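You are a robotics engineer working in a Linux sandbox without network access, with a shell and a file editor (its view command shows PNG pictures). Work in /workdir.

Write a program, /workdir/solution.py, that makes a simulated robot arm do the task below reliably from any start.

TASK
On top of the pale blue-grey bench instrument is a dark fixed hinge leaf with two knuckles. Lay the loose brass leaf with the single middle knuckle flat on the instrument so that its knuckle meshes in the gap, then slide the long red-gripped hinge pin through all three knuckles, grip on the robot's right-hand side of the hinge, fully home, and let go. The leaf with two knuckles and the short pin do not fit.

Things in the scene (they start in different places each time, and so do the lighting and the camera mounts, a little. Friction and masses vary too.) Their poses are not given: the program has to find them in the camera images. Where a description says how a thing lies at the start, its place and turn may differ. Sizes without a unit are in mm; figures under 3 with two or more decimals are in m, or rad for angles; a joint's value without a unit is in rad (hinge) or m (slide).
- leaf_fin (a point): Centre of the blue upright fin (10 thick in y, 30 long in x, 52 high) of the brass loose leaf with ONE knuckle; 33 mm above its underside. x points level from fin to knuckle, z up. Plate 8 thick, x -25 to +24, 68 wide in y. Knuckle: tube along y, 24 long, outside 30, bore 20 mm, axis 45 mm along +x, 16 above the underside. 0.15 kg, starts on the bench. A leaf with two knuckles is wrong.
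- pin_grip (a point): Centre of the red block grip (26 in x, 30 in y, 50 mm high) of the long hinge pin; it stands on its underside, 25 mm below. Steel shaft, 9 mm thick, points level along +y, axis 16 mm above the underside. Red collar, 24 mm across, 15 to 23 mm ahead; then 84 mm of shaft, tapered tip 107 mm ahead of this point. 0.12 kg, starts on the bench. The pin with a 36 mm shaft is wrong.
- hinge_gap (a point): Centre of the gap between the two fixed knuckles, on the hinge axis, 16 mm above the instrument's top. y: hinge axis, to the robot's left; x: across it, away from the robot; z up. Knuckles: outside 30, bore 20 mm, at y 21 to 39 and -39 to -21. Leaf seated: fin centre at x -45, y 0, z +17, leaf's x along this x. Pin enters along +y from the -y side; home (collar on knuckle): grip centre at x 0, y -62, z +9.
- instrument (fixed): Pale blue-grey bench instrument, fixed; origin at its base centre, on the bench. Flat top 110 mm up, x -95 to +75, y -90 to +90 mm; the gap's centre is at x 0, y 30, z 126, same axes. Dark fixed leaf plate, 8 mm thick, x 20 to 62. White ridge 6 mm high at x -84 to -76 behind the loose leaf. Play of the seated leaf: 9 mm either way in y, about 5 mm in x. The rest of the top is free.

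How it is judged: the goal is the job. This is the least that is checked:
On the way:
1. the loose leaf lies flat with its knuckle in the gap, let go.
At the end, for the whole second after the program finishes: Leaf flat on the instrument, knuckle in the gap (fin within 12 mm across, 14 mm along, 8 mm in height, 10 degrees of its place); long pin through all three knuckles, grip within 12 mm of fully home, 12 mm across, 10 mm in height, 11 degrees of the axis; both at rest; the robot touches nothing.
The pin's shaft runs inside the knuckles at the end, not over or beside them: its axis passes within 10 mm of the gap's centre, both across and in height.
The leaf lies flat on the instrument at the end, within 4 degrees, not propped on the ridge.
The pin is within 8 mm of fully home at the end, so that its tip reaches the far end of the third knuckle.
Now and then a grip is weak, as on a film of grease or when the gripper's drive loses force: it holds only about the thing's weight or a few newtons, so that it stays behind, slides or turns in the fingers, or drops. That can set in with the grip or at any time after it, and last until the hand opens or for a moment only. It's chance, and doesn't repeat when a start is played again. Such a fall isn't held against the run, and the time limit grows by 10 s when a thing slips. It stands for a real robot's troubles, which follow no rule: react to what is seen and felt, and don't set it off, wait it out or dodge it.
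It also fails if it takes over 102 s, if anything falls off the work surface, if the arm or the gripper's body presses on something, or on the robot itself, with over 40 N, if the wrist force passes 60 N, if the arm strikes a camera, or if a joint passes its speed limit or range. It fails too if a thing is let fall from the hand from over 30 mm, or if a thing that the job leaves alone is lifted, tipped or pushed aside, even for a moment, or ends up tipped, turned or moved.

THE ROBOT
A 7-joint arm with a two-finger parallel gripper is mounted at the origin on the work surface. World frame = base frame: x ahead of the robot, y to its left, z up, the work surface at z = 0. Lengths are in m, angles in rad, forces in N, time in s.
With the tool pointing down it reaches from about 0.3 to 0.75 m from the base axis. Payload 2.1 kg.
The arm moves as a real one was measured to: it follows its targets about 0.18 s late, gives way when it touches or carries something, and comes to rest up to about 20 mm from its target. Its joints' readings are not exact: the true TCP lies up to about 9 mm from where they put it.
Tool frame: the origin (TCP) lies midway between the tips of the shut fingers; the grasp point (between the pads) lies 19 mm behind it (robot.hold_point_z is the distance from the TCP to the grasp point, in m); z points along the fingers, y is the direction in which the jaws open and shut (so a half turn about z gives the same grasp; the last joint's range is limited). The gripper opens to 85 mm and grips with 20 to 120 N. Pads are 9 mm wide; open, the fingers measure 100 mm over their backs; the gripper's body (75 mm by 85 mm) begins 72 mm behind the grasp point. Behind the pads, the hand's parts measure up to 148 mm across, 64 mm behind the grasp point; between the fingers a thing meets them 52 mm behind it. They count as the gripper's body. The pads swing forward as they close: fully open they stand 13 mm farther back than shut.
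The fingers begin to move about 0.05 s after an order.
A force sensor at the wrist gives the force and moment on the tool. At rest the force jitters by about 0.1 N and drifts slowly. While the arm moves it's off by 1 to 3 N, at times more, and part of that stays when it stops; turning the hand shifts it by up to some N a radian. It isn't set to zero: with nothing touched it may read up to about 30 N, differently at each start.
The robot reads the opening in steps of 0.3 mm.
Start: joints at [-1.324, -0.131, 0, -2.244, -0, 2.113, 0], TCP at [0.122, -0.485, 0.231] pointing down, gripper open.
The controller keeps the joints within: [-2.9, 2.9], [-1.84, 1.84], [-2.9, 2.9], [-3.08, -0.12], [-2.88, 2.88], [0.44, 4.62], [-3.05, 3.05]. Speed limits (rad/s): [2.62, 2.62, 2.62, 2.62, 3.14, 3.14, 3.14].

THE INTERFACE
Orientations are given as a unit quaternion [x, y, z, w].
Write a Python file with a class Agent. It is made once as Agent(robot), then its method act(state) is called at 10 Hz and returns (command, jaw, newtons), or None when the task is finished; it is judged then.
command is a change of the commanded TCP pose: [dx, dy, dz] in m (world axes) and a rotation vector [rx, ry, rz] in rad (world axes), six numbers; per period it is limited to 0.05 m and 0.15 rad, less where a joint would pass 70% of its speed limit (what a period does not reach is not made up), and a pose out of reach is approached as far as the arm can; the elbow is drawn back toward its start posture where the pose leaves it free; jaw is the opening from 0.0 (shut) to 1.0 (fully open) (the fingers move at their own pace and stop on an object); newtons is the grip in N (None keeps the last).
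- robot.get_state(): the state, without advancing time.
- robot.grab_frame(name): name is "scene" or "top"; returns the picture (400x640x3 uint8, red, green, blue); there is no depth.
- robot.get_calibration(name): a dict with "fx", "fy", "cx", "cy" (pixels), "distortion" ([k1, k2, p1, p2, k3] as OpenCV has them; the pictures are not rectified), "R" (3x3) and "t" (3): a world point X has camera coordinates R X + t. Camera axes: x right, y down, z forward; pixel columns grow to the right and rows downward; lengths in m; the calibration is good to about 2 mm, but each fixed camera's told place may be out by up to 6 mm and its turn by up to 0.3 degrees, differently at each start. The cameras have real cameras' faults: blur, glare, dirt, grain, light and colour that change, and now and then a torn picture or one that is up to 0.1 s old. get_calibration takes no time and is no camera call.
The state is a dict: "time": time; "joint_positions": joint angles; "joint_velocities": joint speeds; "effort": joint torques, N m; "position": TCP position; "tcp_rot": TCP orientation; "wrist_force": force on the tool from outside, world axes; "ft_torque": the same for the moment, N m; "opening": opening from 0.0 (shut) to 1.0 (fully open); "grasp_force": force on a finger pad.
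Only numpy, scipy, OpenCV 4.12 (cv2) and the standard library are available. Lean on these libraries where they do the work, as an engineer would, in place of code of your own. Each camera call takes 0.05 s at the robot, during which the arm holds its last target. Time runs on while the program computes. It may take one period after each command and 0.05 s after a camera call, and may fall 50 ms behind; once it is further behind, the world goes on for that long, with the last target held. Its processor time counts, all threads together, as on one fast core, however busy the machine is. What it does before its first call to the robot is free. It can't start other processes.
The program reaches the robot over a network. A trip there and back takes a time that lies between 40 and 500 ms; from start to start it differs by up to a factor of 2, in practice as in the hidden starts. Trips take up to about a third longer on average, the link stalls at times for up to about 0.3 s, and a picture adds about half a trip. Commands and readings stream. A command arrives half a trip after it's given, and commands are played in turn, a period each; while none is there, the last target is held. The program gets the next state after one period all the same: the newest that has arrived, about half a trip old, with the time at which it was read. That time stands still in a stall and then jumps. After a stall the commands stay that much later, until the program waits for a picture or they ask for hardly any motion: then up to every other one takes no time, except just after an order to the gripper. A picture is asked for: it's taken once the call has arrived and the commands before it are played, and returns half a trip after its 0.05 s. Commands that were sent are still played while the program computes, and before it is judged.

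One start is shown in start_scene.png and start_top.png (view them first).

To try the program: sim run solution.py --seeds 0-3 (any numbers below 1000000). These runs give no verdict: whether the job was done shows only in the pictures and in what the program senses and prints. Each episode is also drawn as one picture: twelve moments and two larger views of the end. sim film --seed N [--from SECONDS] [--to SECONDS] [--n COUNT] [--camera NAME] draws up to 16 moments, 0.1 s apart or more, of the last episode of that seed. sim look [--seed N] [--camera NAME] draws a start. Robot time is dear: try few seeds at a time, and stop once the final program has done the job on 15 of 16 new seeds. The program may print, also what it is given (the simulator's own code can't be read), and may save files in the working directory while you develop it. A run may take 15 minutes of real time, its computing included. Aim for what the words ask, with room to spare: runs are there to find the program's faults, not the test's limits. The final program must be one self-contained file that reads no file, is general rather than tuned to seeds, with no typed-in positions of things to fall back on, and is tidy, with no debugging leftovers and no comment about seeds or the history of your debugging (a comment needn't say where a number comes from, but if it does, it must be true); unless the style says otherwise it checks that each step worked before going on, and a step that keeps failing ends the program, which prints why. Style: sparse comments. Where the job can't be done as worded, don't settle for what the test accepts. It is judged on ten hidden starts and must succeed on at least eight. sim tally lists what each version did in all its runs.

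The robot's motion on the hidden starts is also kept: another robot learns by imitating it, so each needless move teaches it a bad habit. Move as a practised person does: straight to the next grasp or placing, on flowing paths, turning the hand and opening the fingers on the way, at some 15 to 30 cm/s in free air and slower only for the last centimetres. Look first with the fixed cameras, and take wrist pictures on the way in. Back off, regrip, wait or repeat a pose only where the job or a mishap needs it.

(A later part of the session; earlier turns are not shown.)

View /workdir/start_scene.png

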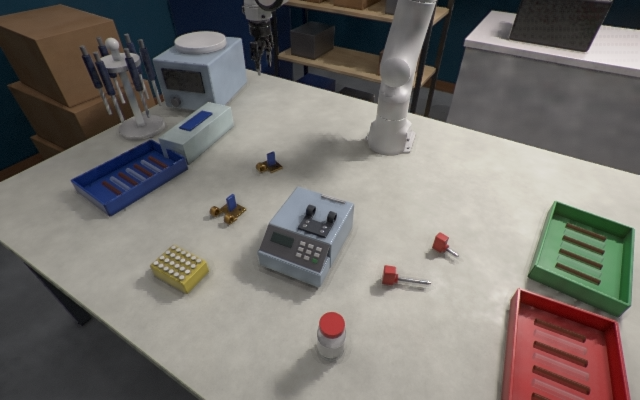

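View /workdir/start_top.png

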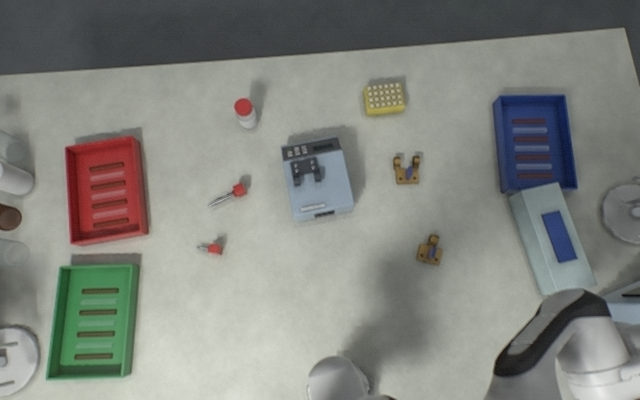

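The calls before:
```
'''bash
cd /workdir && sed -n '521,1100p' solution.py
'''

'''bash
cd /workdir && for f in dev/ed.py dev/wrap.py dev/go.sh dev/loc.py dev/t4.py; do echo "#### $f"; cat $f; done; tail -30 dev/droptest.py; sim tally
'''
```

```text
def find_leaves(views):
    """The leaves on the bench, likeliest first: whether each has one knuckle, and its pose in each view."""
    found = []
    for point in blobs(views, [('brass', 8 * MM, 20 * MM), ('blue', 35 * MM, 8 * MM)], 0, 0.015):
        tries = [(*best_turn(views, shape, point + 33 * MM * Z, 20), shape) for shape in (LEAF, WRONG_LEAF)]
        score, poses, shape = max(tries, key=lambda f: f[0])
        if score > 0.65:
            match, poses = fit_each(views, shape, poses)
            found.append((match, shape is LEAF, poses))
    return [f[1:] for f in sorted(found, key=lambda f: (not f[1], -f[0])) if f[0] > 0.8]


def shaft_trace(views, poses, rotations):
    """How much thin detail shows along the near and the far part of a pin's shaft, for each rotation."""
    line = np.einsum('nij,kj->nki', rotations, [mm(0, y, -9) for y in range(32, 102, 5)])
    trace = 0
    for view, T in zip(views, poses):
        around = view.thin_detail[view.camera.window(T[:3, 3], 35)]
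        trace += (np.sqrt(view.sample(view.thin_detail, T[:3, 3] + line)) - np.sqrt(np.median(around))) / len(views)
    return trace[:, :5].mean(1), trace[:, 7:].mean(1)


def true_up_shaft(view, T, axis, length=100 * MM):
    """Turn a pin about an axis until its shaft runs as in the view; the pose and whether that is clear."""
    angles = np.radians(np.arange(-14, 14.1, 0.4))
    line = np.array([y * Y - 9 * MM * Z for y in np.linspace(30 * MM, length, 35)]) @ T[:3, :3].T
    side = np.cross(T[:3, 1], T[:3, 3] - view.camera.eye)
    offsets = np.arange(-16, 17)
    band = line[None] + offsets[:, None, None] * MM * side / norm(side)
    points = T[:3, 3] + np.einsum('nij,akj->naki', Rotation.from_rotvec(angles[:, None] * axis).as_matrix(), band)
    light = view.sample(view.image[..., 0].copy(), points.reshape(len(angles), -1, 3)).reshape(points.shape[:3])
    ridges = ndimage.gaussian_filter1d(np.log(np.maximum(light, 0) + 0.05), 1.5, axis=1, order=2, truncate=6).mean(2)
    energy = ndimage.gaussian_filter1d(ridges ** 2 @ np.exp(-0.5 * (offsets / 6) ** 2), 1.5)
    clear = length > 65 * MM and energy.max() > 2 * np.median(energy)
    return nudge(T, np.r_[0, 0, 0, clear * angles[np.argmax(energy)] * axis]), clear


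def find_pins(views):
    """The pins on the bench, longest first: whether each is long, and its pose in each view."""
    points = blobs(views, [('red', 30 * MM, 8 * MM)], 0, 0.2)
    tries = [best_turn(views, PIN_GRIP, point + 25 * MM * Z, 45) for point in points]
    grips, found, rotations = [poses for score, poses in tries if score > 0.65], [], yaws(1.5)
    for poses in grips:
        for i, view in enumerate(views):
            view.scenery = [(PIN_GRIP, other[i]) for other in grips if other is not poses]
        near, far = shaft_trace(views, poses, rotations)
        best = np.argmax(near + np.minimum(near, far))
        R, is_long = rotations[best], far[best] > 0.45 * near[best]
        match, poses[:] = fit_each(views, PIN_GRIP, [pose(T[:3, 3], R) for T in poses], shifts([X, Y]))
        if is_long:
            R = true_up_shaft(views[0], poses[0], Z)[0][:3, :3]
            poses[:] = [pose(T[:3, 3], R) for T in poses]
        if match > 0.7:
            found.append((far[best], is_long, poses))
    return [f[1:] for f in sorted(found, key=lambda f: -f[0])]


def refine_jointly(views, shape, T, freedoms):
    patches = [Patch(view, [(shape, T)]) for view in views]
    (T,), _ = refine(patches, [T], freedoms)
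    return np.mean([patch.match() * min(patch.hue() / 0.7, 1) for patch in patches]), T


def fit_fallen_leaf(views, point):
    """The match and pose of the leaf on the surface at a point; two views also show if it's propped up."""
    match, T = refine_jointly(views, LEAF, best_turn(views, LEAF, point + 33 * MM * Z, 15)[1][0], ON_SURFACE)
    if len(views) > 1:
        for _ in range(2):
            free_match, propped = refine_jointly(views, LEAF, T, shifts([X, Y, Z]) + spins([X, Y, Z], 0.3))
            if free_match > match + 0.015:
                match, T = free_match, propped
    return match, T


def fit_fallen_pin(views, point):
    """The match and pose of the pin on the surface at a point, whichever face of its grip is down."""
    found = []
    for up, height in ((Z, 25), (X, 13), (-X, 13), (Y, 15), (-Z, 25)):
        stance = Rotation.align_vectors([Z], [up])[0].as_matrix()
        scores, poses = zip(*[correlate(views, PIN_GRIP, pose(point + height * MM * Z, R @ stance)) for R in yaws(20)])
        poses, rotations = poses[np.argmax(scores)], yaws(2) @ stance
        shaft = np.mean(shaft_trace(views, poses, rotations), axis=0)
        best = np.argmax(shaft + np.interp(np.arange(0, 360, 2), np.arange(0, 360, 20), scores, period=360))
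        T = pose(poses[0][:3, 3], rotations[best])
        match, T = refine_jointly(views, PIN_GRIP, T, ON_SURFACE if up is Y else shifts([X, Y]))
        if up is not Y:
            T = true_up_shaft(views[0], T, Z)[0]
        found.append((match + 0.4 * np.mean(shaft_trace(views, [T] * len(views), T[None, :3, :3])), match, T))
    self_dbg.append(np.round([f[:2] for f in found],2).tolist())
    return max(found, key=lambda f: f[0])[1:]
self_dbg=[]


def align_cameras(cameras, sightings):
    """Correct the cameras so that they agree on things of known height; the things' poses."""
    pixels = [np.vstack([camera.project(poses[i][:3, 3]) for poses in sightings]) for i, camera in enumerate(cameras)]
    told = [(camera.R, camera.eye) for camera in cameras]
    start = np.mean(sightings, axis=1)[:, :3, 3]
    spread = np.tile([3 * MM] * 3 + [0.0025] * 3, len(cameras))

    def arrange(x):
        for camera, (R, eye), error in zip(cameras, told, (x[:len(spread)] * spread).reshape(-1, 6)):
            camera.R, camera.eye = R @ turn(error[3:]), eye + error[:3]
        return start + np.pad(x[len(spread):].reshape(-1, 2), ((0, 0), (0, 1))) * MM

    def residuals(x):
        points = arrange(x)
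        return np.concatenate([x[:len(spread)]] + [(c.project(points) - uv).ravel() / 0.25 for c, uv in zip(cameras, pixels)])

    points = arrange(least_squares(residuals, np.zeros(len(spread) + 2 * len(start)), loss='soft_l1', max_nfev=8).x)
    return [pose(p, Rotation.from_matrix([T[:3, :3] for T in poses]).mean().as_matrix())
            for p, poses in zip(points, sightings)]


# ---------------------------------------------------------------- the arm

LINKS = [(0, 0.333, 0), (0, 0, -1), (0, 0.316, 1), (0.0825, 0, 1), (-0.0825, 0.384, -1), (0, 0, 1), (0.088, 0, 1)]
JOINT_RANGES = np.array([[-2.9, -1.84, -2.9, -3.08, -2.88, 0.44, -3.05], [2.9, 1.84, 2.9, -0.12, 2.88, 4.62, 3.05]])
FLANGE, TOOL = 0.107, 0.2984
JOINT_STIFFNESS = np.diag([40., 30, 50, 25, 35, 25, 10])
FLANGE_STIFFNESS = np.diag([400.] * 3 + [15.] * 3)
FRICTION = np.array([0.7, 0.87, 0.75, 0.93, 0.76, 0.5, 0.45])
SAG = np.array([-0.47, -1.1, 0.48, 0.84, -0.21, 0, 0])
ZERO_ERRORS = np.array([4, -5.2, -2.4, -12.2, 5.8, -4.4, 0]) * 1e-3


def kinematics(q):
    """The TCP's pose, and the Jacobians of the TCP and of the flange."""
    T, frames = np.eye(4), []
    for (a, d, twist), angle in zip(LINKS, q):
        ca, sa, c, s = 1 - abs(twist), twist, np.cos(angle), np.sin(angle)
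        T = T @ [[c, -s, 0, a], [s * ca, c * ca, -sa, -sa * d], [s * sa, c * sa, ca, ca * d], [0, 0, 0, 1]]
        frames.append(T)
    axes, origins = np.array(frames)[:, :3, 2], np.array(frames)[:, :3, 3]
    jacobians = [np.vstack([np.cross(axes, apply(T, length * Z) - origins).T, axes.T]) for length in (TOOL, FLANGE)]
    return T @ pose(TOOL * Z), *jacobians


def joint_step(q, T, elbow_pull):
    """Joints nearer to a TCP pose, chosen as the arm's controller chooses them."""
    here, J, _ = kinematics(q)
    inverse = np.linalg.pinv(J)
    return q + inverse @ between(here, T) - elbow_pull * q[2] * (np.eye(7) - inverse @ J)[2]


def reachable(q, poses):
    """Whether the arm can pass through the poses with its joints well within their ranges."""
    for goal in poses:
        start = kinematics(q)[0]
        twist = between(start, goal)
        for share in np.minimum(np.arange(1, 15) / 12, 1):
            q = joint_step(q, nudge(start, share * twist), 0.15)
            if np.any(q < JOINT_RANGES[0] + 0.12) or np.any(q > JOINT_RANGES[1] - 0.12) or q[3] > -0.7:
                return False
    return True


class Servo:
    """Makes the soft, sticky arm follow a path: friction is fed forward and the rest integrated out."""

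    def __init__(self, q):
        self.q = np.array(q, float)
        self.sent, self.J, _ = kinematics(q)
        self.trail = deque([self.sent] * 6, maxlen=6)
        self.trim, self.sliding = np.zeros(6), np.zeros(7)

    def drift(self, actual):
        """The error from the nearest point of the recent path, whatever the delay just is."""
        errors = np.array([between(actual, T) for T in list(self.trail)[:-1]])
        errors = np.vstack([errors[:-1] + s * np.diff(errors, axis=0) for s in np.linspace(0, 1, 12)])
        return errors[np.argmin(norm(errors * [1, 1, 1, 0.1, 0.1, 0.1], axis=1))]

    def jump(self, aim):
        """Take up a new aim without counting the change as motion."""
        self.q = joint_step(self.q, nudge(aim, self.trim), 0)
        self.trail.extend([aim] * 6)

    def command(self, aim, actual, load, integrate):
        if integrate:
            error, limit = self.drift(actual), np.repeat([4 * MM, 0.02], 3)
            error -= np.clip(error, -limit / 10, limit / 10)
            speed = norm(between(self.trail[0], aim)[:3]) / (6 * PERIOD)
            self.trim += 0.2 / (1 + (speed / 0.08) ** 2) * np.clip(error, -limit, limit)
            self.trim = np.clip(self.trim, -4 * limit, 4 * limit)
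        pace = between(self.trail[-1], aim)
        lead = 0.6 * pace + np.repeat([0.9, 0], 3) * (pace - between(self.trail[-2], self.trail[-1]))
        self.trail.append(aim)
        aim, before = nudge(aim, self.trim), self.q.copy()
        self.q = joint_step(joint_step(self.q, aim, 0.085), aim, 0)
        _, self.J, flange = kinematics(self.q)
        self.sliding = np.clip(self.sliding + np.clip((self.q - before) / 0.002, -1, 1), -1, 1)
        torque = SAG + FRICTION * self.sliding + load * self.J[2]
        give = self.J @ np.linalg.solve(JOINT_STIFFNESS + flange.T @ FLANGE_STIFFNESS @ flange, torque)
        change = between(self.sent, nudge(aim, give + lead))
        change /= max(1, norm(change[:3]) / 0.045, norm(change[3:]) / 0.145)
        self.sent = nudge(self.sent, change)
        return change


class Belief:
    """Kalman filter on the joints' zero errors, the cameras' offset and a part's pose in the hand."""
    JOINTS, OFFSET, PLACE, TURN = np.s_[:7], np.s_[7:10], np.s_[10:13], np.s_[13:]

    def __init__(self):
        self.x = np.r_[ZERO_ERRORS, np.zeros(9)]
        self.P = np.diag([0.003] * 7 + [3.5 * MM] * 3 + [1] * 6) ** 2
        self.base_turn = np.eye(3)

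    def error(self, J):
        """The twist from the TCP's pose as read to its true pose."""
        return J @ self.x[self.JOINTS] + np.r_[self.x[self.OFFSET], 0, 0, 0]

    def in_hand(self):
        return pose(self.x[self.PLACE], turn(self.x[self.TURN]) @ self.base_turn)

    def wander(self):
        self.P += np.diag([0] * 7 + [0.6 * MM] * 3 + [0.3 * MM, 0, 0.3 * MM, 0, 0.003, 0.003]) ** 2

    def take(self, T):
        """Start afresh on a part gripped at about T in the tool frame; the pads centre it but don't square it."""
        self.x[self.PLACE], self.x[self.TURN], self.base_turn = T[:3, 3] * [1, 0, 1], 0, T[:3, :3]
        self.P[10:], self.P[:, 10:] = 0, 0
        self.P[10:, 10:] = np.diag([*mm(10, 0.6, 10), 1e-4, 0.014, 0.1]) ** 2

    def loosen(self):
        self.P[10:, 10:] += np.diag([*mm(2.5, 0, 8), 0, 0.06, 0.012]) ** 2

    def effects(self, q):
        """How the state bears on the position of the fingers, that of the part and the part's turn."""
        T, J, _ = kinematics(q)
        R, none = T[:3, :3], np.zeros((3, 3))
        fingers, part = (J[:3] + np.cross(J[3:].T, R @ arm).T for arm in (-50 * MM * Z, self.x[self.PLACE]))
        return np.c_[fingers, np.eye(3), none, none], np.c_[part, np.eye(3), R, none], np.c_[J[3:], none, none, R]

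    def surprise(self, H, residual, noise):
        return np.sqrt(residual @ np.linalg.solve(H @ self.P @ H.T + noise, residual))

    def update(self, H, residual, noise):
        gain = self.P @ H.T @ inv(H @ self.P @ H.T + noise)
        self.x += gain @ residual
        self.P -= gain @ H @ self.P


# ---------------------------------------------------------------- the job

GAP = 47 * MM
CLUTTER = 62 * MM
SEAT, HOME = mm(-45, 0, 17), mm(0, -62, 9)
BORE, PIN_TIP = mm(45, 0, -17), mm(0, 107, -9)
PIN_START_Y = -157 * MM
CASE = mm(-95, -120, -126), mm(138, 60, -16)
KNUCKLES = mm(-15, -39, -16), mm(15, 39, 15)
ACROSS_X = turn(np.pi / 2 * Z) @ DOWN


@dataclass(eq=False)
class Part:
    name: str
    shape: Shape
    grasps: list
    height: float
    weight: float
    turn_limit: float
    place: np.ndarray
    parking: np.ndarray
    pose: np.ndarray = None


def distance_to_box(points, low, high):
    return np.max(np.maximum(low - points, points - high), axis=-1)


class Agent:
    def __init__(self, robot):
        self.robot = robot
        self.leaf = Part('leaf', LEAF, [(pose(mm(1, 0, -11), DOWN), 10 * MM), (pose(mm(0, 0, -2), ACROSS_X), 30 * MM)],
                         height=33 * MM, weight=1.5, turn_limit=0.14, place=SEAT, parking=SEAT)
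        self.pin = Part('pin', PIN, [(pose(mm(0, 0, -12), ACROSS_X), 26 * MM)],
                        height=25 * MM, weight=1.2, turn_limit=0.065, place=HOME, parking=mm(42, -82, 9))
        self.belief = Belief()
        self.jaw, self.squeeze, self.held, self.loaded = STROKE, GRIP_FORCE, None, False
        self.grip_faltered = False
        self.steps = self.job()

    def act(self, state):
        self.state = state
        try:
            return next(self.steps), self.jaw / STROKE, self.squeeze
        except StopIteration:
            return None
        except Failure as reason:
            print('Stopped:', reason)
            return None

    def job(self):
        self.servo = Servo(self.state['joint_positions'])
        self.aim, self.rest_force = self.hand(), np.array(self.state['wrist_force'])
        self.survey()
        for _ in range(ATTEMPTS):
            part = self.pin if self.leaf_seated() else self.leaf
            try:
                if part is self.leaf:
                    yield from self.lay_leaf()
                elif self.pin.pose[2, 2] < 0.9:
                    yield from self.stand_pin_up()
                elif not self.pin_home():
                    yield from self.fit_pin()
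            except Mishap as mishap:
                print(f'Mishap with the {part.name}: {mishap}.')
                yield from self.recover(part)
            if self.leaf_seated() and self.pin_home():
                print('Done: the leaf is seated and the pin is home.')
                return
        raise Failure(f'the {part.name} keeps going wrong')

    # ---- what is known

    def hand(self):
        T, J, _ = kinematics(self.state['joint_positions'])
        return nudge(T, self.belief.error(J))

    def carried(self):
        return self.hand() @ self.belief.in_hand()

    def to_carry(self, T):
        """The hand's pose that puts the part at T, given in the hinge's frame."""
        return self.hinge @ T @ inv(self.belief.in_hand())

    def at_hinge(self, T):
        return inv(self.hinge) @ T

    def misplacement(self, part):
        return between(pose(part.place), self.at_hinge(part.pose))

    def leaf_seated(self):
        off = self.misplacement(self.leaf)
        bore = apply(self.at_hinge(self.leaf.pose), BORE)
        return np.all(abs(bore) < mm(5.5, 10, 4)) and abs(off[0]) < 7 * MM and norm(off[3:]) < np.radians(7)

    def pin_home(self):
        return self.threaded(self.pin.pose) and abs(self.misplacement(self.pin)[1]) < 4.5 * MM

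    def threaded(self, T):
        off = between(pose(HOME), self.at_hinge(T))
        return abs(off[0]) < 9 * MM and abs(off[2]) < 9 * MM and -86 * MM < off[1] < 8 * MM and norm(off[3:]) < 0.2

    def obstacles(self, part):
        """Boxes to keep out of while handling a part, each with the pose of its frame."""
        boxes = [(self.hinge, *CASE), (self.hinge, *KNUCKLES)]
        others = self.spares + [(p.shape, p.pose) for p in (self.leaf, self.pin) if p is not part]
        for shape, T in others:
            boxes += {LEAF: [(T, mm(-15, -5, -33), mm(15, 5, 26))], PIN_GRIP: [(T, mm(-13, -15, -25), mm(13, 60, 25))]
                      }.get(shape, [(T, shape.points.min(0), shape.points.max(0))])
        return boxes

    def clearance(self, points, part):
        return min(distance_to_box(apply(inv(T), points), low, high).min() for T, low, high in self.obstacles(part))

    def in_sight(self, name, points):
        """Whether the instrument leaves a camera's view of the points free."""
        rays = self.cameras[name].eye - points
        along = points + np.linspace(0.01, 0.25, 25)[:, None, None] * rays
        return distance_to_box(apply(inv(self.hinge), along), CASE[0], CASE[1]).min() > -3 * MM

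    def force(self):
        return self.state['wrist_force'] - self.rest_force

    def opening(self):
        return self.state['opening'] * STROKE

    def holding(self):
        return self.held is not None and self.opening() > self.width - 4 * MM

    def firm(self):
        return self.state['grasp_force'] > GRIP_FORCE / 2

    def learn(self, H, residual, noise):
        before = self.belief.error(self.servo.J)
        self.belief.update(H, residual, noise)
        self.aim = nudge(self.aim, self.belief.error(self.servo.J) - before)

    def learn_level(self, level):
        """The part in the hand rests on a surface at this level."""
        H = self.belief.effects(self.state['joint_positions'])[1][2:]
        self.learn(H, np.array([level + self.held.height - self.carried()[2, 3]]), np.diag([0.6 * MM]) ** 2)

    # ---- looking

    def look(self, name, subject=None):
        frame = self.robot.grab_frame(name)
        self.state = self.robot.get_state()
        view = View(self.cameras[name], frame)
        view.backdrop = self.backdrops.get(name)
        view.scenery = self.spares + [(p.shape, p.pose) for p in (self.leaf, self.pin) if p.pose is not None and p is not subject]
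        return view

    def survey(self):
        self.backdrops, self.spares = {}, []
        for _ in range(4):
            self.cameras = {name: Camera(self.robot.get_calibration(name)) for name in ('scene', 'top')}
            views = [self.look(name) for name in self.cameras]
            hinge, leaves, pins = find_instrument(views), find_leaves(views), find_pins(views)
            missing = [name for name, seen in (('instrument', hinge), ('leaf', leaves and leaves[0][0]),
                                               ('long pin', pins and pins[0][0])) if not seen]
            if not missing:
                break
        else:
            raise Failure('could not find the ' + ' or the '.join(missing))
        sightings = [hinge] + [poses for _, poses in leaves[:1] + pins[:1] + leaves[1:2] + pins[1:2]]
        self.hinge, self.leaf.pose, self.pin.pose, *spares = align_cameras([v.camera for v in views], sightings)
        self.spares = list(zip([WRONG_LEAF] * len(leaves[1:2]) + [PIN_GRIP], spares))
        self.pin_origin = self.pin.pose[:3, 3]
        for name, view in zip(self.cameras, views):
            self.backdrops[name] = self.without_parts(view)

    def without_parts(self, view):
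        backdrop = view.image.copy()
        for shape, T in [(LEAF, self.leaf.pose), (PIN, self.pin.pose), *self.spares]:
            window = view.camera.window(apply(T, shape.points), 10)
            covered = ndimage.binary_dilation(view.camera.silhouette(shape, T, window), iterations=4)
            around = np.float32(~covered)[..., None]
            fill = soften(backdrop[window] * around, 6) / (soften(around, 6) + 1e-6)
            backdrop[window][covered] = fill[covered]
        return backdrop

    def fit_with_hand(self, view, shape, T, freedoms):
        """Fit a part and the fingers together; the match, their poses and the covariance."""
        hand, finger = self.hand(), finger_shape(round(self.opening() / MM))
        near, far = (1, 2) if (view.camera.eye - hand[:3, 3]) @ hand[:3, 1] > 0 else (2, 1)
        items = [(shape, T), (finger, hand), (finger, hand @ HALF_TURN)]
        patch = Patch(view, items, {far: 0.5, near: 2}, hidden_by=(WRIST, hand))
        freedoms = freedoms + shifts(view.camera.across(hand[:3, 3]), items=(1, 2))
        (T, hand, _), covariance = refine([patch], [T for _, T in items], freedoms)
        self.patch = patch
        return patch.match() * min(patch.hue() / 0.7, 1), T, hand, covariance

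    def fit_held(self, view, resting):
        """As fit_with_hand, for the load; also the axes about which its turn was measured."""
        T, hand = self.carried(), self.hand()
        slides = shifts(view.camera.across(T[:3, 3]))
        if self.held is self.leaf:
            axes = hand[:3, 2:3].T if resting else hand[:3, 1:3].T
            return *self.fit_with_hand(view, LEAF, T, slides + spins(axes, 0.15)), axes
        visible = min(-50 * MM - self.at_hinge(T)[1, 3], 100 * MM) if self.threaded(T) else 100 * MM
        match, seen, hand, covariance = self.fit_with_hand(view, PIN, true_up_shaft(view, T, hand[:3, 2], visible)[0], slides)
        sight = np.cross(seen[:3, 1], np.cross(seen[:3, 3] - view.camera.eye, seen[:3, 1]))
        seen, clear = true_up_shaft(view, seen, sight / norm(sight), visible)
        self.clarity = clear
        if not clear:
            return match, pose(seen[:3, 3], T[:3, :3]), hand, covariance, np.zeros((0, 3))
        return match, seen, hand, np.insert(np.insert(covariance, 2, 0, axis=0), 2, 0, axis=1), sight[None] / norm(sight)

    def look_in_hand(self, resting=False):
        """Measure where the hand and its load are."""
        for _ in range(3):
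            view = self.look('scene', self.held)
            match, T, seen_hand, covariance, axes = self.fit_held(view, resting)
            if match > GOOD_MATCH:
                break
        else:
            if resting:
                return
            raise Mishap('it does not lie in the fingers as it should')
        across, hand_across = view.camera.across(self.carried()[:3, 3]), view.camera.across(self.hand()[:3, 3])
        of_hand, of_part, of_turn = self.belief.effects(self.state['joint_positions'])
        H = np.vstack([across @ of_part, axes @ of_turn, hand_across @ of_hand])
        noise = 4 * covariance + np.diag([0.5 * MM] * 2 + [0.012] * len(axes) + [1 * MM] * 2) ** 2
        off = between(self.carried(), T)
        residual = np.r_[across @ off[:3], axes @ off[3:], hand_across @ between(self.hand(), seen_hand)[:3]]
        self.belief.wander()
        self.dbg = (residual, noise, self.belief.surprise(H, residual, noise))
        if not resting and norm(axes @ off[3:]) > self.held.turn_limit:
            raise Mishap('it turned in the fingers')
        if not resting and (self.grip_faltered or self.belief.surprise(H, residual, noise) > 4):
            self.belief.loosen()
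        self.grip_faltered = False
        self.learn(H, residual, noise)

    def see_at_rest(self, part):
        """Measure a part that has been let go on the instrument; False if it doesn't lie as expected."""
        T = flattened(part.pose, TOP + part.height)
        shape, freedoms = (LEAF, ON_SURFACE) if part is self.leaf else (PIN_GRIP, shifts([X, Y]))
        for _ in range(2):
            match, seen, _, _ = self.fit_with_hand(self.look('scene', part), shape, T, freedoms)
            if match > GOOD_MATCH:
                part.pose = seen
                return True
        return False

    # ---- moving

    def step(self, aim):
        self.aim = aim
        reading = nudge(aim, -self.belief.error(self.servo.J))
        load = self.held.weight if self.loaded else 0
        free = norm(self.force()) < 3.5
        return self.servo.command(reading, kinematics(self.state['joint_positions'])[0], load, free)

    def wait(self, periods, until=lambda: False):
        for _ in range(periods):
            if until():
                return
            yield np.zeros(6)

    def follow(self, legs, until):
        """Follow (pose, speed) legs with blended corners; True if stopped early."""
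        start, knots, times = self.aim, [np.zeros(6)], [0]
        for T, speed in legs:
            knots.append(between(start, T))
            leg = knots[-1] - knots[-2]
            times.append(times[-1] + max(norm(leg[:3]) / speed, norm(leg[3:]) / TURN_SPEED, 1e-3))
        blend = np.array([1, 2, 3, 3, 2, 1]) / 12
        clock = np.arange(2 - len(blend), times[-1] / PERIOD + len(blend)) * PERIOD
        for twist in np.transpose([np.convolve(np.interp(clock, times, axis), blend, 'valid') for axis in np.transpose(knots)]):
            yield self.step(nudge(start, twist))
            if until():
                return True
        return False

    def in_trouble(self):
        """Checked each period in free air."""
        if norm(self.force()) > 10:
            self.yield_to_contact()
            raise Mishap('the hand bumped into something')
        self.rest_force = self.rest_force + 0.15 * self.force()
        return self.dropped()

    def dropped(self):
        if self.loaded and self.squeeze >= GRIP_FORCE and not self.firm():
            self.grip_faltered, self.squeeze = True, 120
        if self.held and not self.holding():
            raise Mishap('it slipped out of the fingers')
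        return False

    def settle(self, tolerance):
        for count in range(12):
            error = between(self.hand(), self.aim)
            speed = norm(self.servo.J[:3] @ self.state['joint_velocities'])
            if speed < 0.012 and norm(error[:3]) < tolerance * (1 + count / 5):
                break
            yield self.step(self.aim)
            self.in_trouble()

    def yield_to_contact(self):
        self.aim = self.hand()
        self.servo.jump(kinematics(self.state['joint_positions'])[0])

    def press(self, legs, direction, threshold, astray=lambda: False):
        """Follow legs until something pushes back; True if it did."""
        self.rest_force = np.array(self.state['wrist_force'])

        def touching():
            return self.dropped() or -self.force() @ direction > threshold or norm(self.force()) > 12 or astray()
        if not (yield from self.follow(legs, touching)):
            yield from self.wait(4, touching)
        touched = touching()
        if touched:
            self.yield_to_contact()
            yield self.step(self.aim)
        return touched

    def back_off(self, offset, speed):
        yield from self.follow([(moved(self.aim, offset), speed)], lambda: False)
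        yield from self.wait(3)
        self.rest_force = np.array(self.state['wrist_force'])

    def route(self, goal, rise, drop):
        """Legs of the lowest arch from here to above the goal that clears everything in between."""
        start, twist = self.aim, between(self.aim, goal)
        outline = hand_outline(GAP)
        if self.held:
            outline = np.vstack([outline, apply(self.belief.in_hand(), self.held.shape.points[::5])])
        boxes = [(inv(T), low, high, apply(T, list(product(*zip(low, high))))[:, 2].max())
                 for T, low, high in self.obstacles(self.held)]
        shares, heights = np.linspace(0, 1, 21), []
        for share in shares:
            T = nudge(start, share * twist)
            points, floor = apply(T, outline), np.full(len(outline), CLUTTER)
            for to_box, low, high, top in boxes:
                if top > CLUTTER:
```

```text
#### dev/ed.py
s=open('/workdir/solution.py').read()
def sub(a,b,new):
    global s
    i=s.index(a);j=s.index(b,i) if b else len(s);s=s[:i]+new+s[j:]
def rep(a,b):
    global s
    assert a in s,a
    s=s.replace(a,b)
def save(): open('/workdir/solution.py','w').write(s)
#### dev/wrap.py

# ======== development wrapper
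import pickle as _pk, time as _tm
np.set_printoptions(suppress=True,precision=1,linewidth=200)
_Base=Agent
class _Robot:
    def __init__(s,r,a): s.r=r;s.a=a
    def __getattr__(s,n): return getattr(s.r,n)
    def grab_frame(s,n):
        f=s.r.grab_frame(n);s.a.pics.append((n,f,s.r.get_state(),len(s.a.log)));return f
def _fmt(T): return np.r_[T[:3,3]*1e3,np.degrees(Rotation.from_matrix(T[:3,:3]).as_rotvec())]
class Agent(_Base):
    def __init__(s,r):
        s.log=[];s.pics=[];s.fits=[];s.cpu=0;super().__init__(_Robot(r,s));s.cal={n:r.get_calibration(n) for n in('scene','top')}
    def where(s):
        g=s.steps;o=[]
        while g is not None and g.gi_frame is not None: o.append(g.gi_code.co_name);g=g.gi_yieldfrom
        return o
    def act(s,st):
        try: c=super().act(st)
        except Exception:
            import traceback;print(traceback.format_exc());c=None
        if c is None:
            k=int(abs(s.cal['top']['t'][0])*1e6);print('log',k)
            _pk.dump(dict(log=s.log,pics=s.pics,cal=s.cal,fits=s.fits,hinge=getattr(s,'hinge',None)),open('/workdir/log/r%d.pkl'%k,'wb'));return None
        s.log.append(dict(st=st,aim=s.aim,hand=s.hand(),sent=s.servo.sent,trim=s.servo.trim.copy(),w=s.where(),F=s.force(),load=s.loaded,jaw=s.jaw))
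        return s.tamper(c)
    def tamper(s,c): return c
    def fit_with_hand(s,view,shape,T,fr):
        h=s.hand();t0=_tm.process_time();m,U,h2,C=super().fit_with_hand(view,shape,T,fr);p=s.patch
        s.fits.append((p.image,p.image-p.error.reshape(p.image.shape),p.trust))
        print('%.1f fit m%.2f hue%.2f'%(s.state['time'],p.match(),p.hue()),'dpart',np.r_[between(T,U)[:3]*1e3,np.degrees(norm(between(T,U)[3:]))],'dhand',between(h,h2)[:3]*1e3,'at',_fmt(s.at_hinge(U)),'%.2fs'%(_tm.process_time()-t0))
        return m,U,h2,C
    def lower(s,T,th):
        r=yield from super().lower(T,th);print('%.1f touch %.1f'%(s.state['time'],r*1e3),_fmt(s.at_hinge(s.carried())),'h',s.belief.x[10:13]*1e3,np.degrees(s.belief.x[13:]),'e',s.belief.error(s.servo.J)*1e3);return r
    def slide_in(s,o):
        r=yield from super().slide_in(o);print('%.1f short %.1f'%(s.state['time'],r*1e3),_fmt(s.at_hinge(s.carried())),'h',s.belief.x[10:13]*1e3,np.degrees(s.belief.x[13:]),'e',s.belief.error(s.servo.J)*1e3);return r
    def look_in_hand(s,resting=False):
        r=super().look_in_hand(resting);res,N,su=s.dbg;k=np.array([1e3]*2+[57.3]*(len(res)-4)+[1e3]*2)
        print('    res',res*k,'sd',np.sqrt(np.diag(N))*k,'surprise %.1f cl %.1f'%(su,getattr(s,'clarity',0)),'->',_fmt(s.at_hinge(s.carried())),'h',s.belief.x[10:13]*1e3,np.degrees(s.belief.x[13:]))
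        return r
#### dev/go.sh
cd /workdir; cat solution.py dev/wrap.py $2 > dev/run.py; sim run dev/run.py --seeds $1
#### dev/loc.py
from replay import *
import time
T=[]
for k in sys.argv[1:]:
    d,a=start(k);L=d['log'];ps=[i for i,p in enumerate(d['pics']) if p[3] and 'recover' in L[p[3]-1]['w']];a.robot.i=ps[0]
    part=a.pin if any('fit_pin' in l['w'] for l in L) else a.leaf
    if part is a.pin:a.leaf.pose=a.hinge@pose(SEAT)
    t0=time.process_time();v=a.look('scene',part);V={'scene':v}
    tops=[i for i in ps if d['pics'][i][0]=='top']
    if tops: a.robot.i=tops[0]-1;V={n:a.look(n,part) for n in a.cameras}
    solution.self_dbg.clear();ok=a.locate(part,V,.78)
    print(k,list(V),ok,[(round(float(m),2),(U[:3,3]*1e3).round(),U[2,:3].round(1)) for m,U in a.found],solution.self_dbg,'%.2f'%(time.process_time()-t0))
    for v in V.values():
      u,w=v.camera.project(part.pose[:3,3])[0].astype(int);im=cv2.resize(unopp(v.image[w-40:w+40,u-40:u+40]),None,fx=4,fy=4,interpolation=cv2.INTER_CUBIC)
      if ok:
        for p in v.camera.project(apply(part.pose,part.shape.points[::2])): cv2.circle(im,tuple(((p-(u-40,w-40)+.5)*4).astype(int)),1,(0,255,0),-1)
      T.append(im)
    if ok and part is a.pin and part.pose[2,2]<.9:
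        a.servo=Servo(a.state['joint_positions']);a.aim=a.hand();t0=time.process_time()
        try: g,w,tg=a.plan_righting();print('   pick z',(part.pose@g)[:3,2],'put z',(tg@g)[:3,2],tg[:3,3]*1e3,tg[:3,1],'%.2f'%(time.process_time()-t0))
        except Failure as e:print(e)
while len(T)%6:T.append(0*T[0])
cv2.imwrite('../pics/r.png',np.vstack([np.hstack(T[i:i+6]) for i in range(0,len(T),6)]))
#### dev/t4.py
import sys,time;sys.path.insert(0,'..')
from solution import *
from common import load
np.set_printoptions(suppress=True,precision=1,linewidth=200)
class R:
    def __init__(s,d):s.d=d
    def get_calibration(s,n):return s.d['cal'][n]
    def grab_frame(s,n):return s.d['im'][n][0]
    def get_state(s):return s.d['st']
f=lambda T:np.r_[T[:2,3]*1e3,np.degrees(np.arctan2(T[1,0],T[0,0]))]
tiles=[]
for k,d in enumerate(load()):
    a=Agent(R(d));a.state=d['st'];t0=time.process_time();a.survey();t0=time.process_time()-t0;a.backdrops={}
    V=[a.look(n) for n in a.cameras];o=[]
    for sh,T in((INSTRUMENT,a.hinge),(LEAF,a.leaf.pose)):
        P=[T,T]
        for i in range(4):P=fit_each(V,sh,P)[1]
        o+=[f(U)-f(T) for U in P]
    print(k,'%.2f'%t0,f(a.hinge),f(a.pin.pose),*o)
    for n in a.cameras:
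        c=a.cameras[n];u,v=c.project(apply(a.pin.pose,mm(0,45,0)))[0].astype(int)
        im=cv2.resize(d['im'][n][0][v-20:v+20,u-32:u+32,::-1],None,fx=5,fy=5,interpolation=cv2.INTER_CUBIC)
        for p in c.project(apply(a.pin.pose,[mm(0,y,-9) for y in(30,70,107)]+[mm(x,y,25) for x in(-13,13) for y in(-15,15)])): cv2.circle(im,tuple(((p-(u-32,v-20)+.5)*5).astype(int)),2,(0,255,0),-1)
        tiles.append(im)
cv2.imwrite('../pics/r.png',np.vstack([np.hstack(tiles[i:i+6]) for i in range(0,24,6)]))
        if c is None:
            k=int(abs(s.cal['top']['t'][0])*1e6);print('log',k)
            _pk.dump(dict(log=s.log,pics=s.pics,cal=s.cal,fits=s.fits,hinge=getattr(s,'hinge',None)),open('/workdir/log/r%d.pkl'%k,'wb'));return None
        s.log.append(dict(st=st,aim=s.aim,hand=s.hand(),sent=s.servo.sent,trim=s.servo.trim.copy(),w=s.where(),F=s.force(),load=s.loaded,jaw=s.jaw))
        return s.tamper(c)
    def tamper(s,c): return c
    def fit_with_hand(s,view,shape,T,fr):
        h=s.hand();t0=_tm.process_time();m,U,h2,C=super().fit_with_hand(view,shape,T,fr);p=s.patch
        s.fits.append((p.image,p.image-p.error.reshape(p.image.shape),p.trust))
        print('%.1f fit m%.2f hue%.2f'%(s.state['time'],p.match(),p.hue()),'dpart',np.r_[between(T,U)[:3]*1e3,np.degrees(norm(between(T,U)[3:]))],'dhand',between(h,h2)[:3]*1e3,'at',_fmt(s.at_hinge(U)),'%.2fs'%(_tm.process_time()-t0))
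        return m,U,h2,C
    def lower(s,T,th):
        r=yield from super().lower(T,th);print('%.1f touch %.1f'%(s.state['time'],r*1e3),_fmt(s.at_hinge(s.carried())),'h',s.belief.x[10:13]*1e3,np.degrees(s.belief.x[13:]),'e',s.belief.error(s.servo.J)*1e3);return r
    def slide_in(s,o):
        r=yield from super().slide_in(o);print('%.1f short %.1f'%(s.state['time'],r*1e3),_fmt(s.at_hinge(s.carried())),'h',s.belief.x[10:13]*1e3,np.degrees(s.belief.x[13:]),'e',s.belief.error(s.servo.J)*1e3);return r
    def look_in_hand(s,resting=False):
        r=super().look_in_hand(resting);res,N,su=s.dbg;k=np.array([1e3]*2+[57.3]*(len(res)-4)+[1e3]*2)
        print('    res',res*k,'sd',np.sqrt(np.diag(N))*k,'surprise %.1f cl %.1f'%(su,getattr(s,'clarity',0)),'->',_fmt(s.at_hinge(s.carried())),'h',s.belief.x[10:13]*1e3,np.degrees(s.belief.x[13:]))
        return r

_W=Agent
class Agent(_W):
    def __init__(s,r):
        super().__init__(r);k=int(abs(s.cal['top']['t'][0])*1e6);g=np.random.default_rng(k);s.who=WHO;s.at=g.integers(*WHEN);s.n=0
    def tamper(s,c):
        if s.loaded and s.held.name==s.who: s.n+=1
        if s.n and s.at<=s.n<s.at+3:
            if s.n==s.at: print('inject',s.n,_fmt(s.at_hinge(s.carried())))
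            return c[0],(s.held.width+.0008)/STROKE,20
        return c
version 1, dev/collect.py: 12 runs, on seeds 0-11; peak wrist force 0 N, highest fall 0 mm, largest shift of a thing to be left alone 0 mm
version 2, dev/exp.py: 1 runs, on seeds 1; peak wrist force 14 N, highest fall 1 mm, largest shift of a thing to be left alone 0 mm
version 3, dev/run.py: 2 runs, on seeds 1-2; peak wrist force 10 N, highest fall 1 mm, largest shift of a thing to be left alone 0 mm
version 4, dev/run.py: 4 runs, on seeds 2-5; peak wrist force 8 N, highest fall 0 mm, largest shift of a thing to be left alone 0 mm
version 5, dev/run.py: 4 runs, on seeds 6-9; peak wrist force 6 N, highest fall 95 mm, largest shift of a thing to be left alone 0 mm
version 6, dev/run.py: 6 runs, on seeds 10-15; peak wrist force 30 N, highest fall 95 mm, largest shift of a thing to be left alone 0 mm
The program as it stands hasn't run.
```

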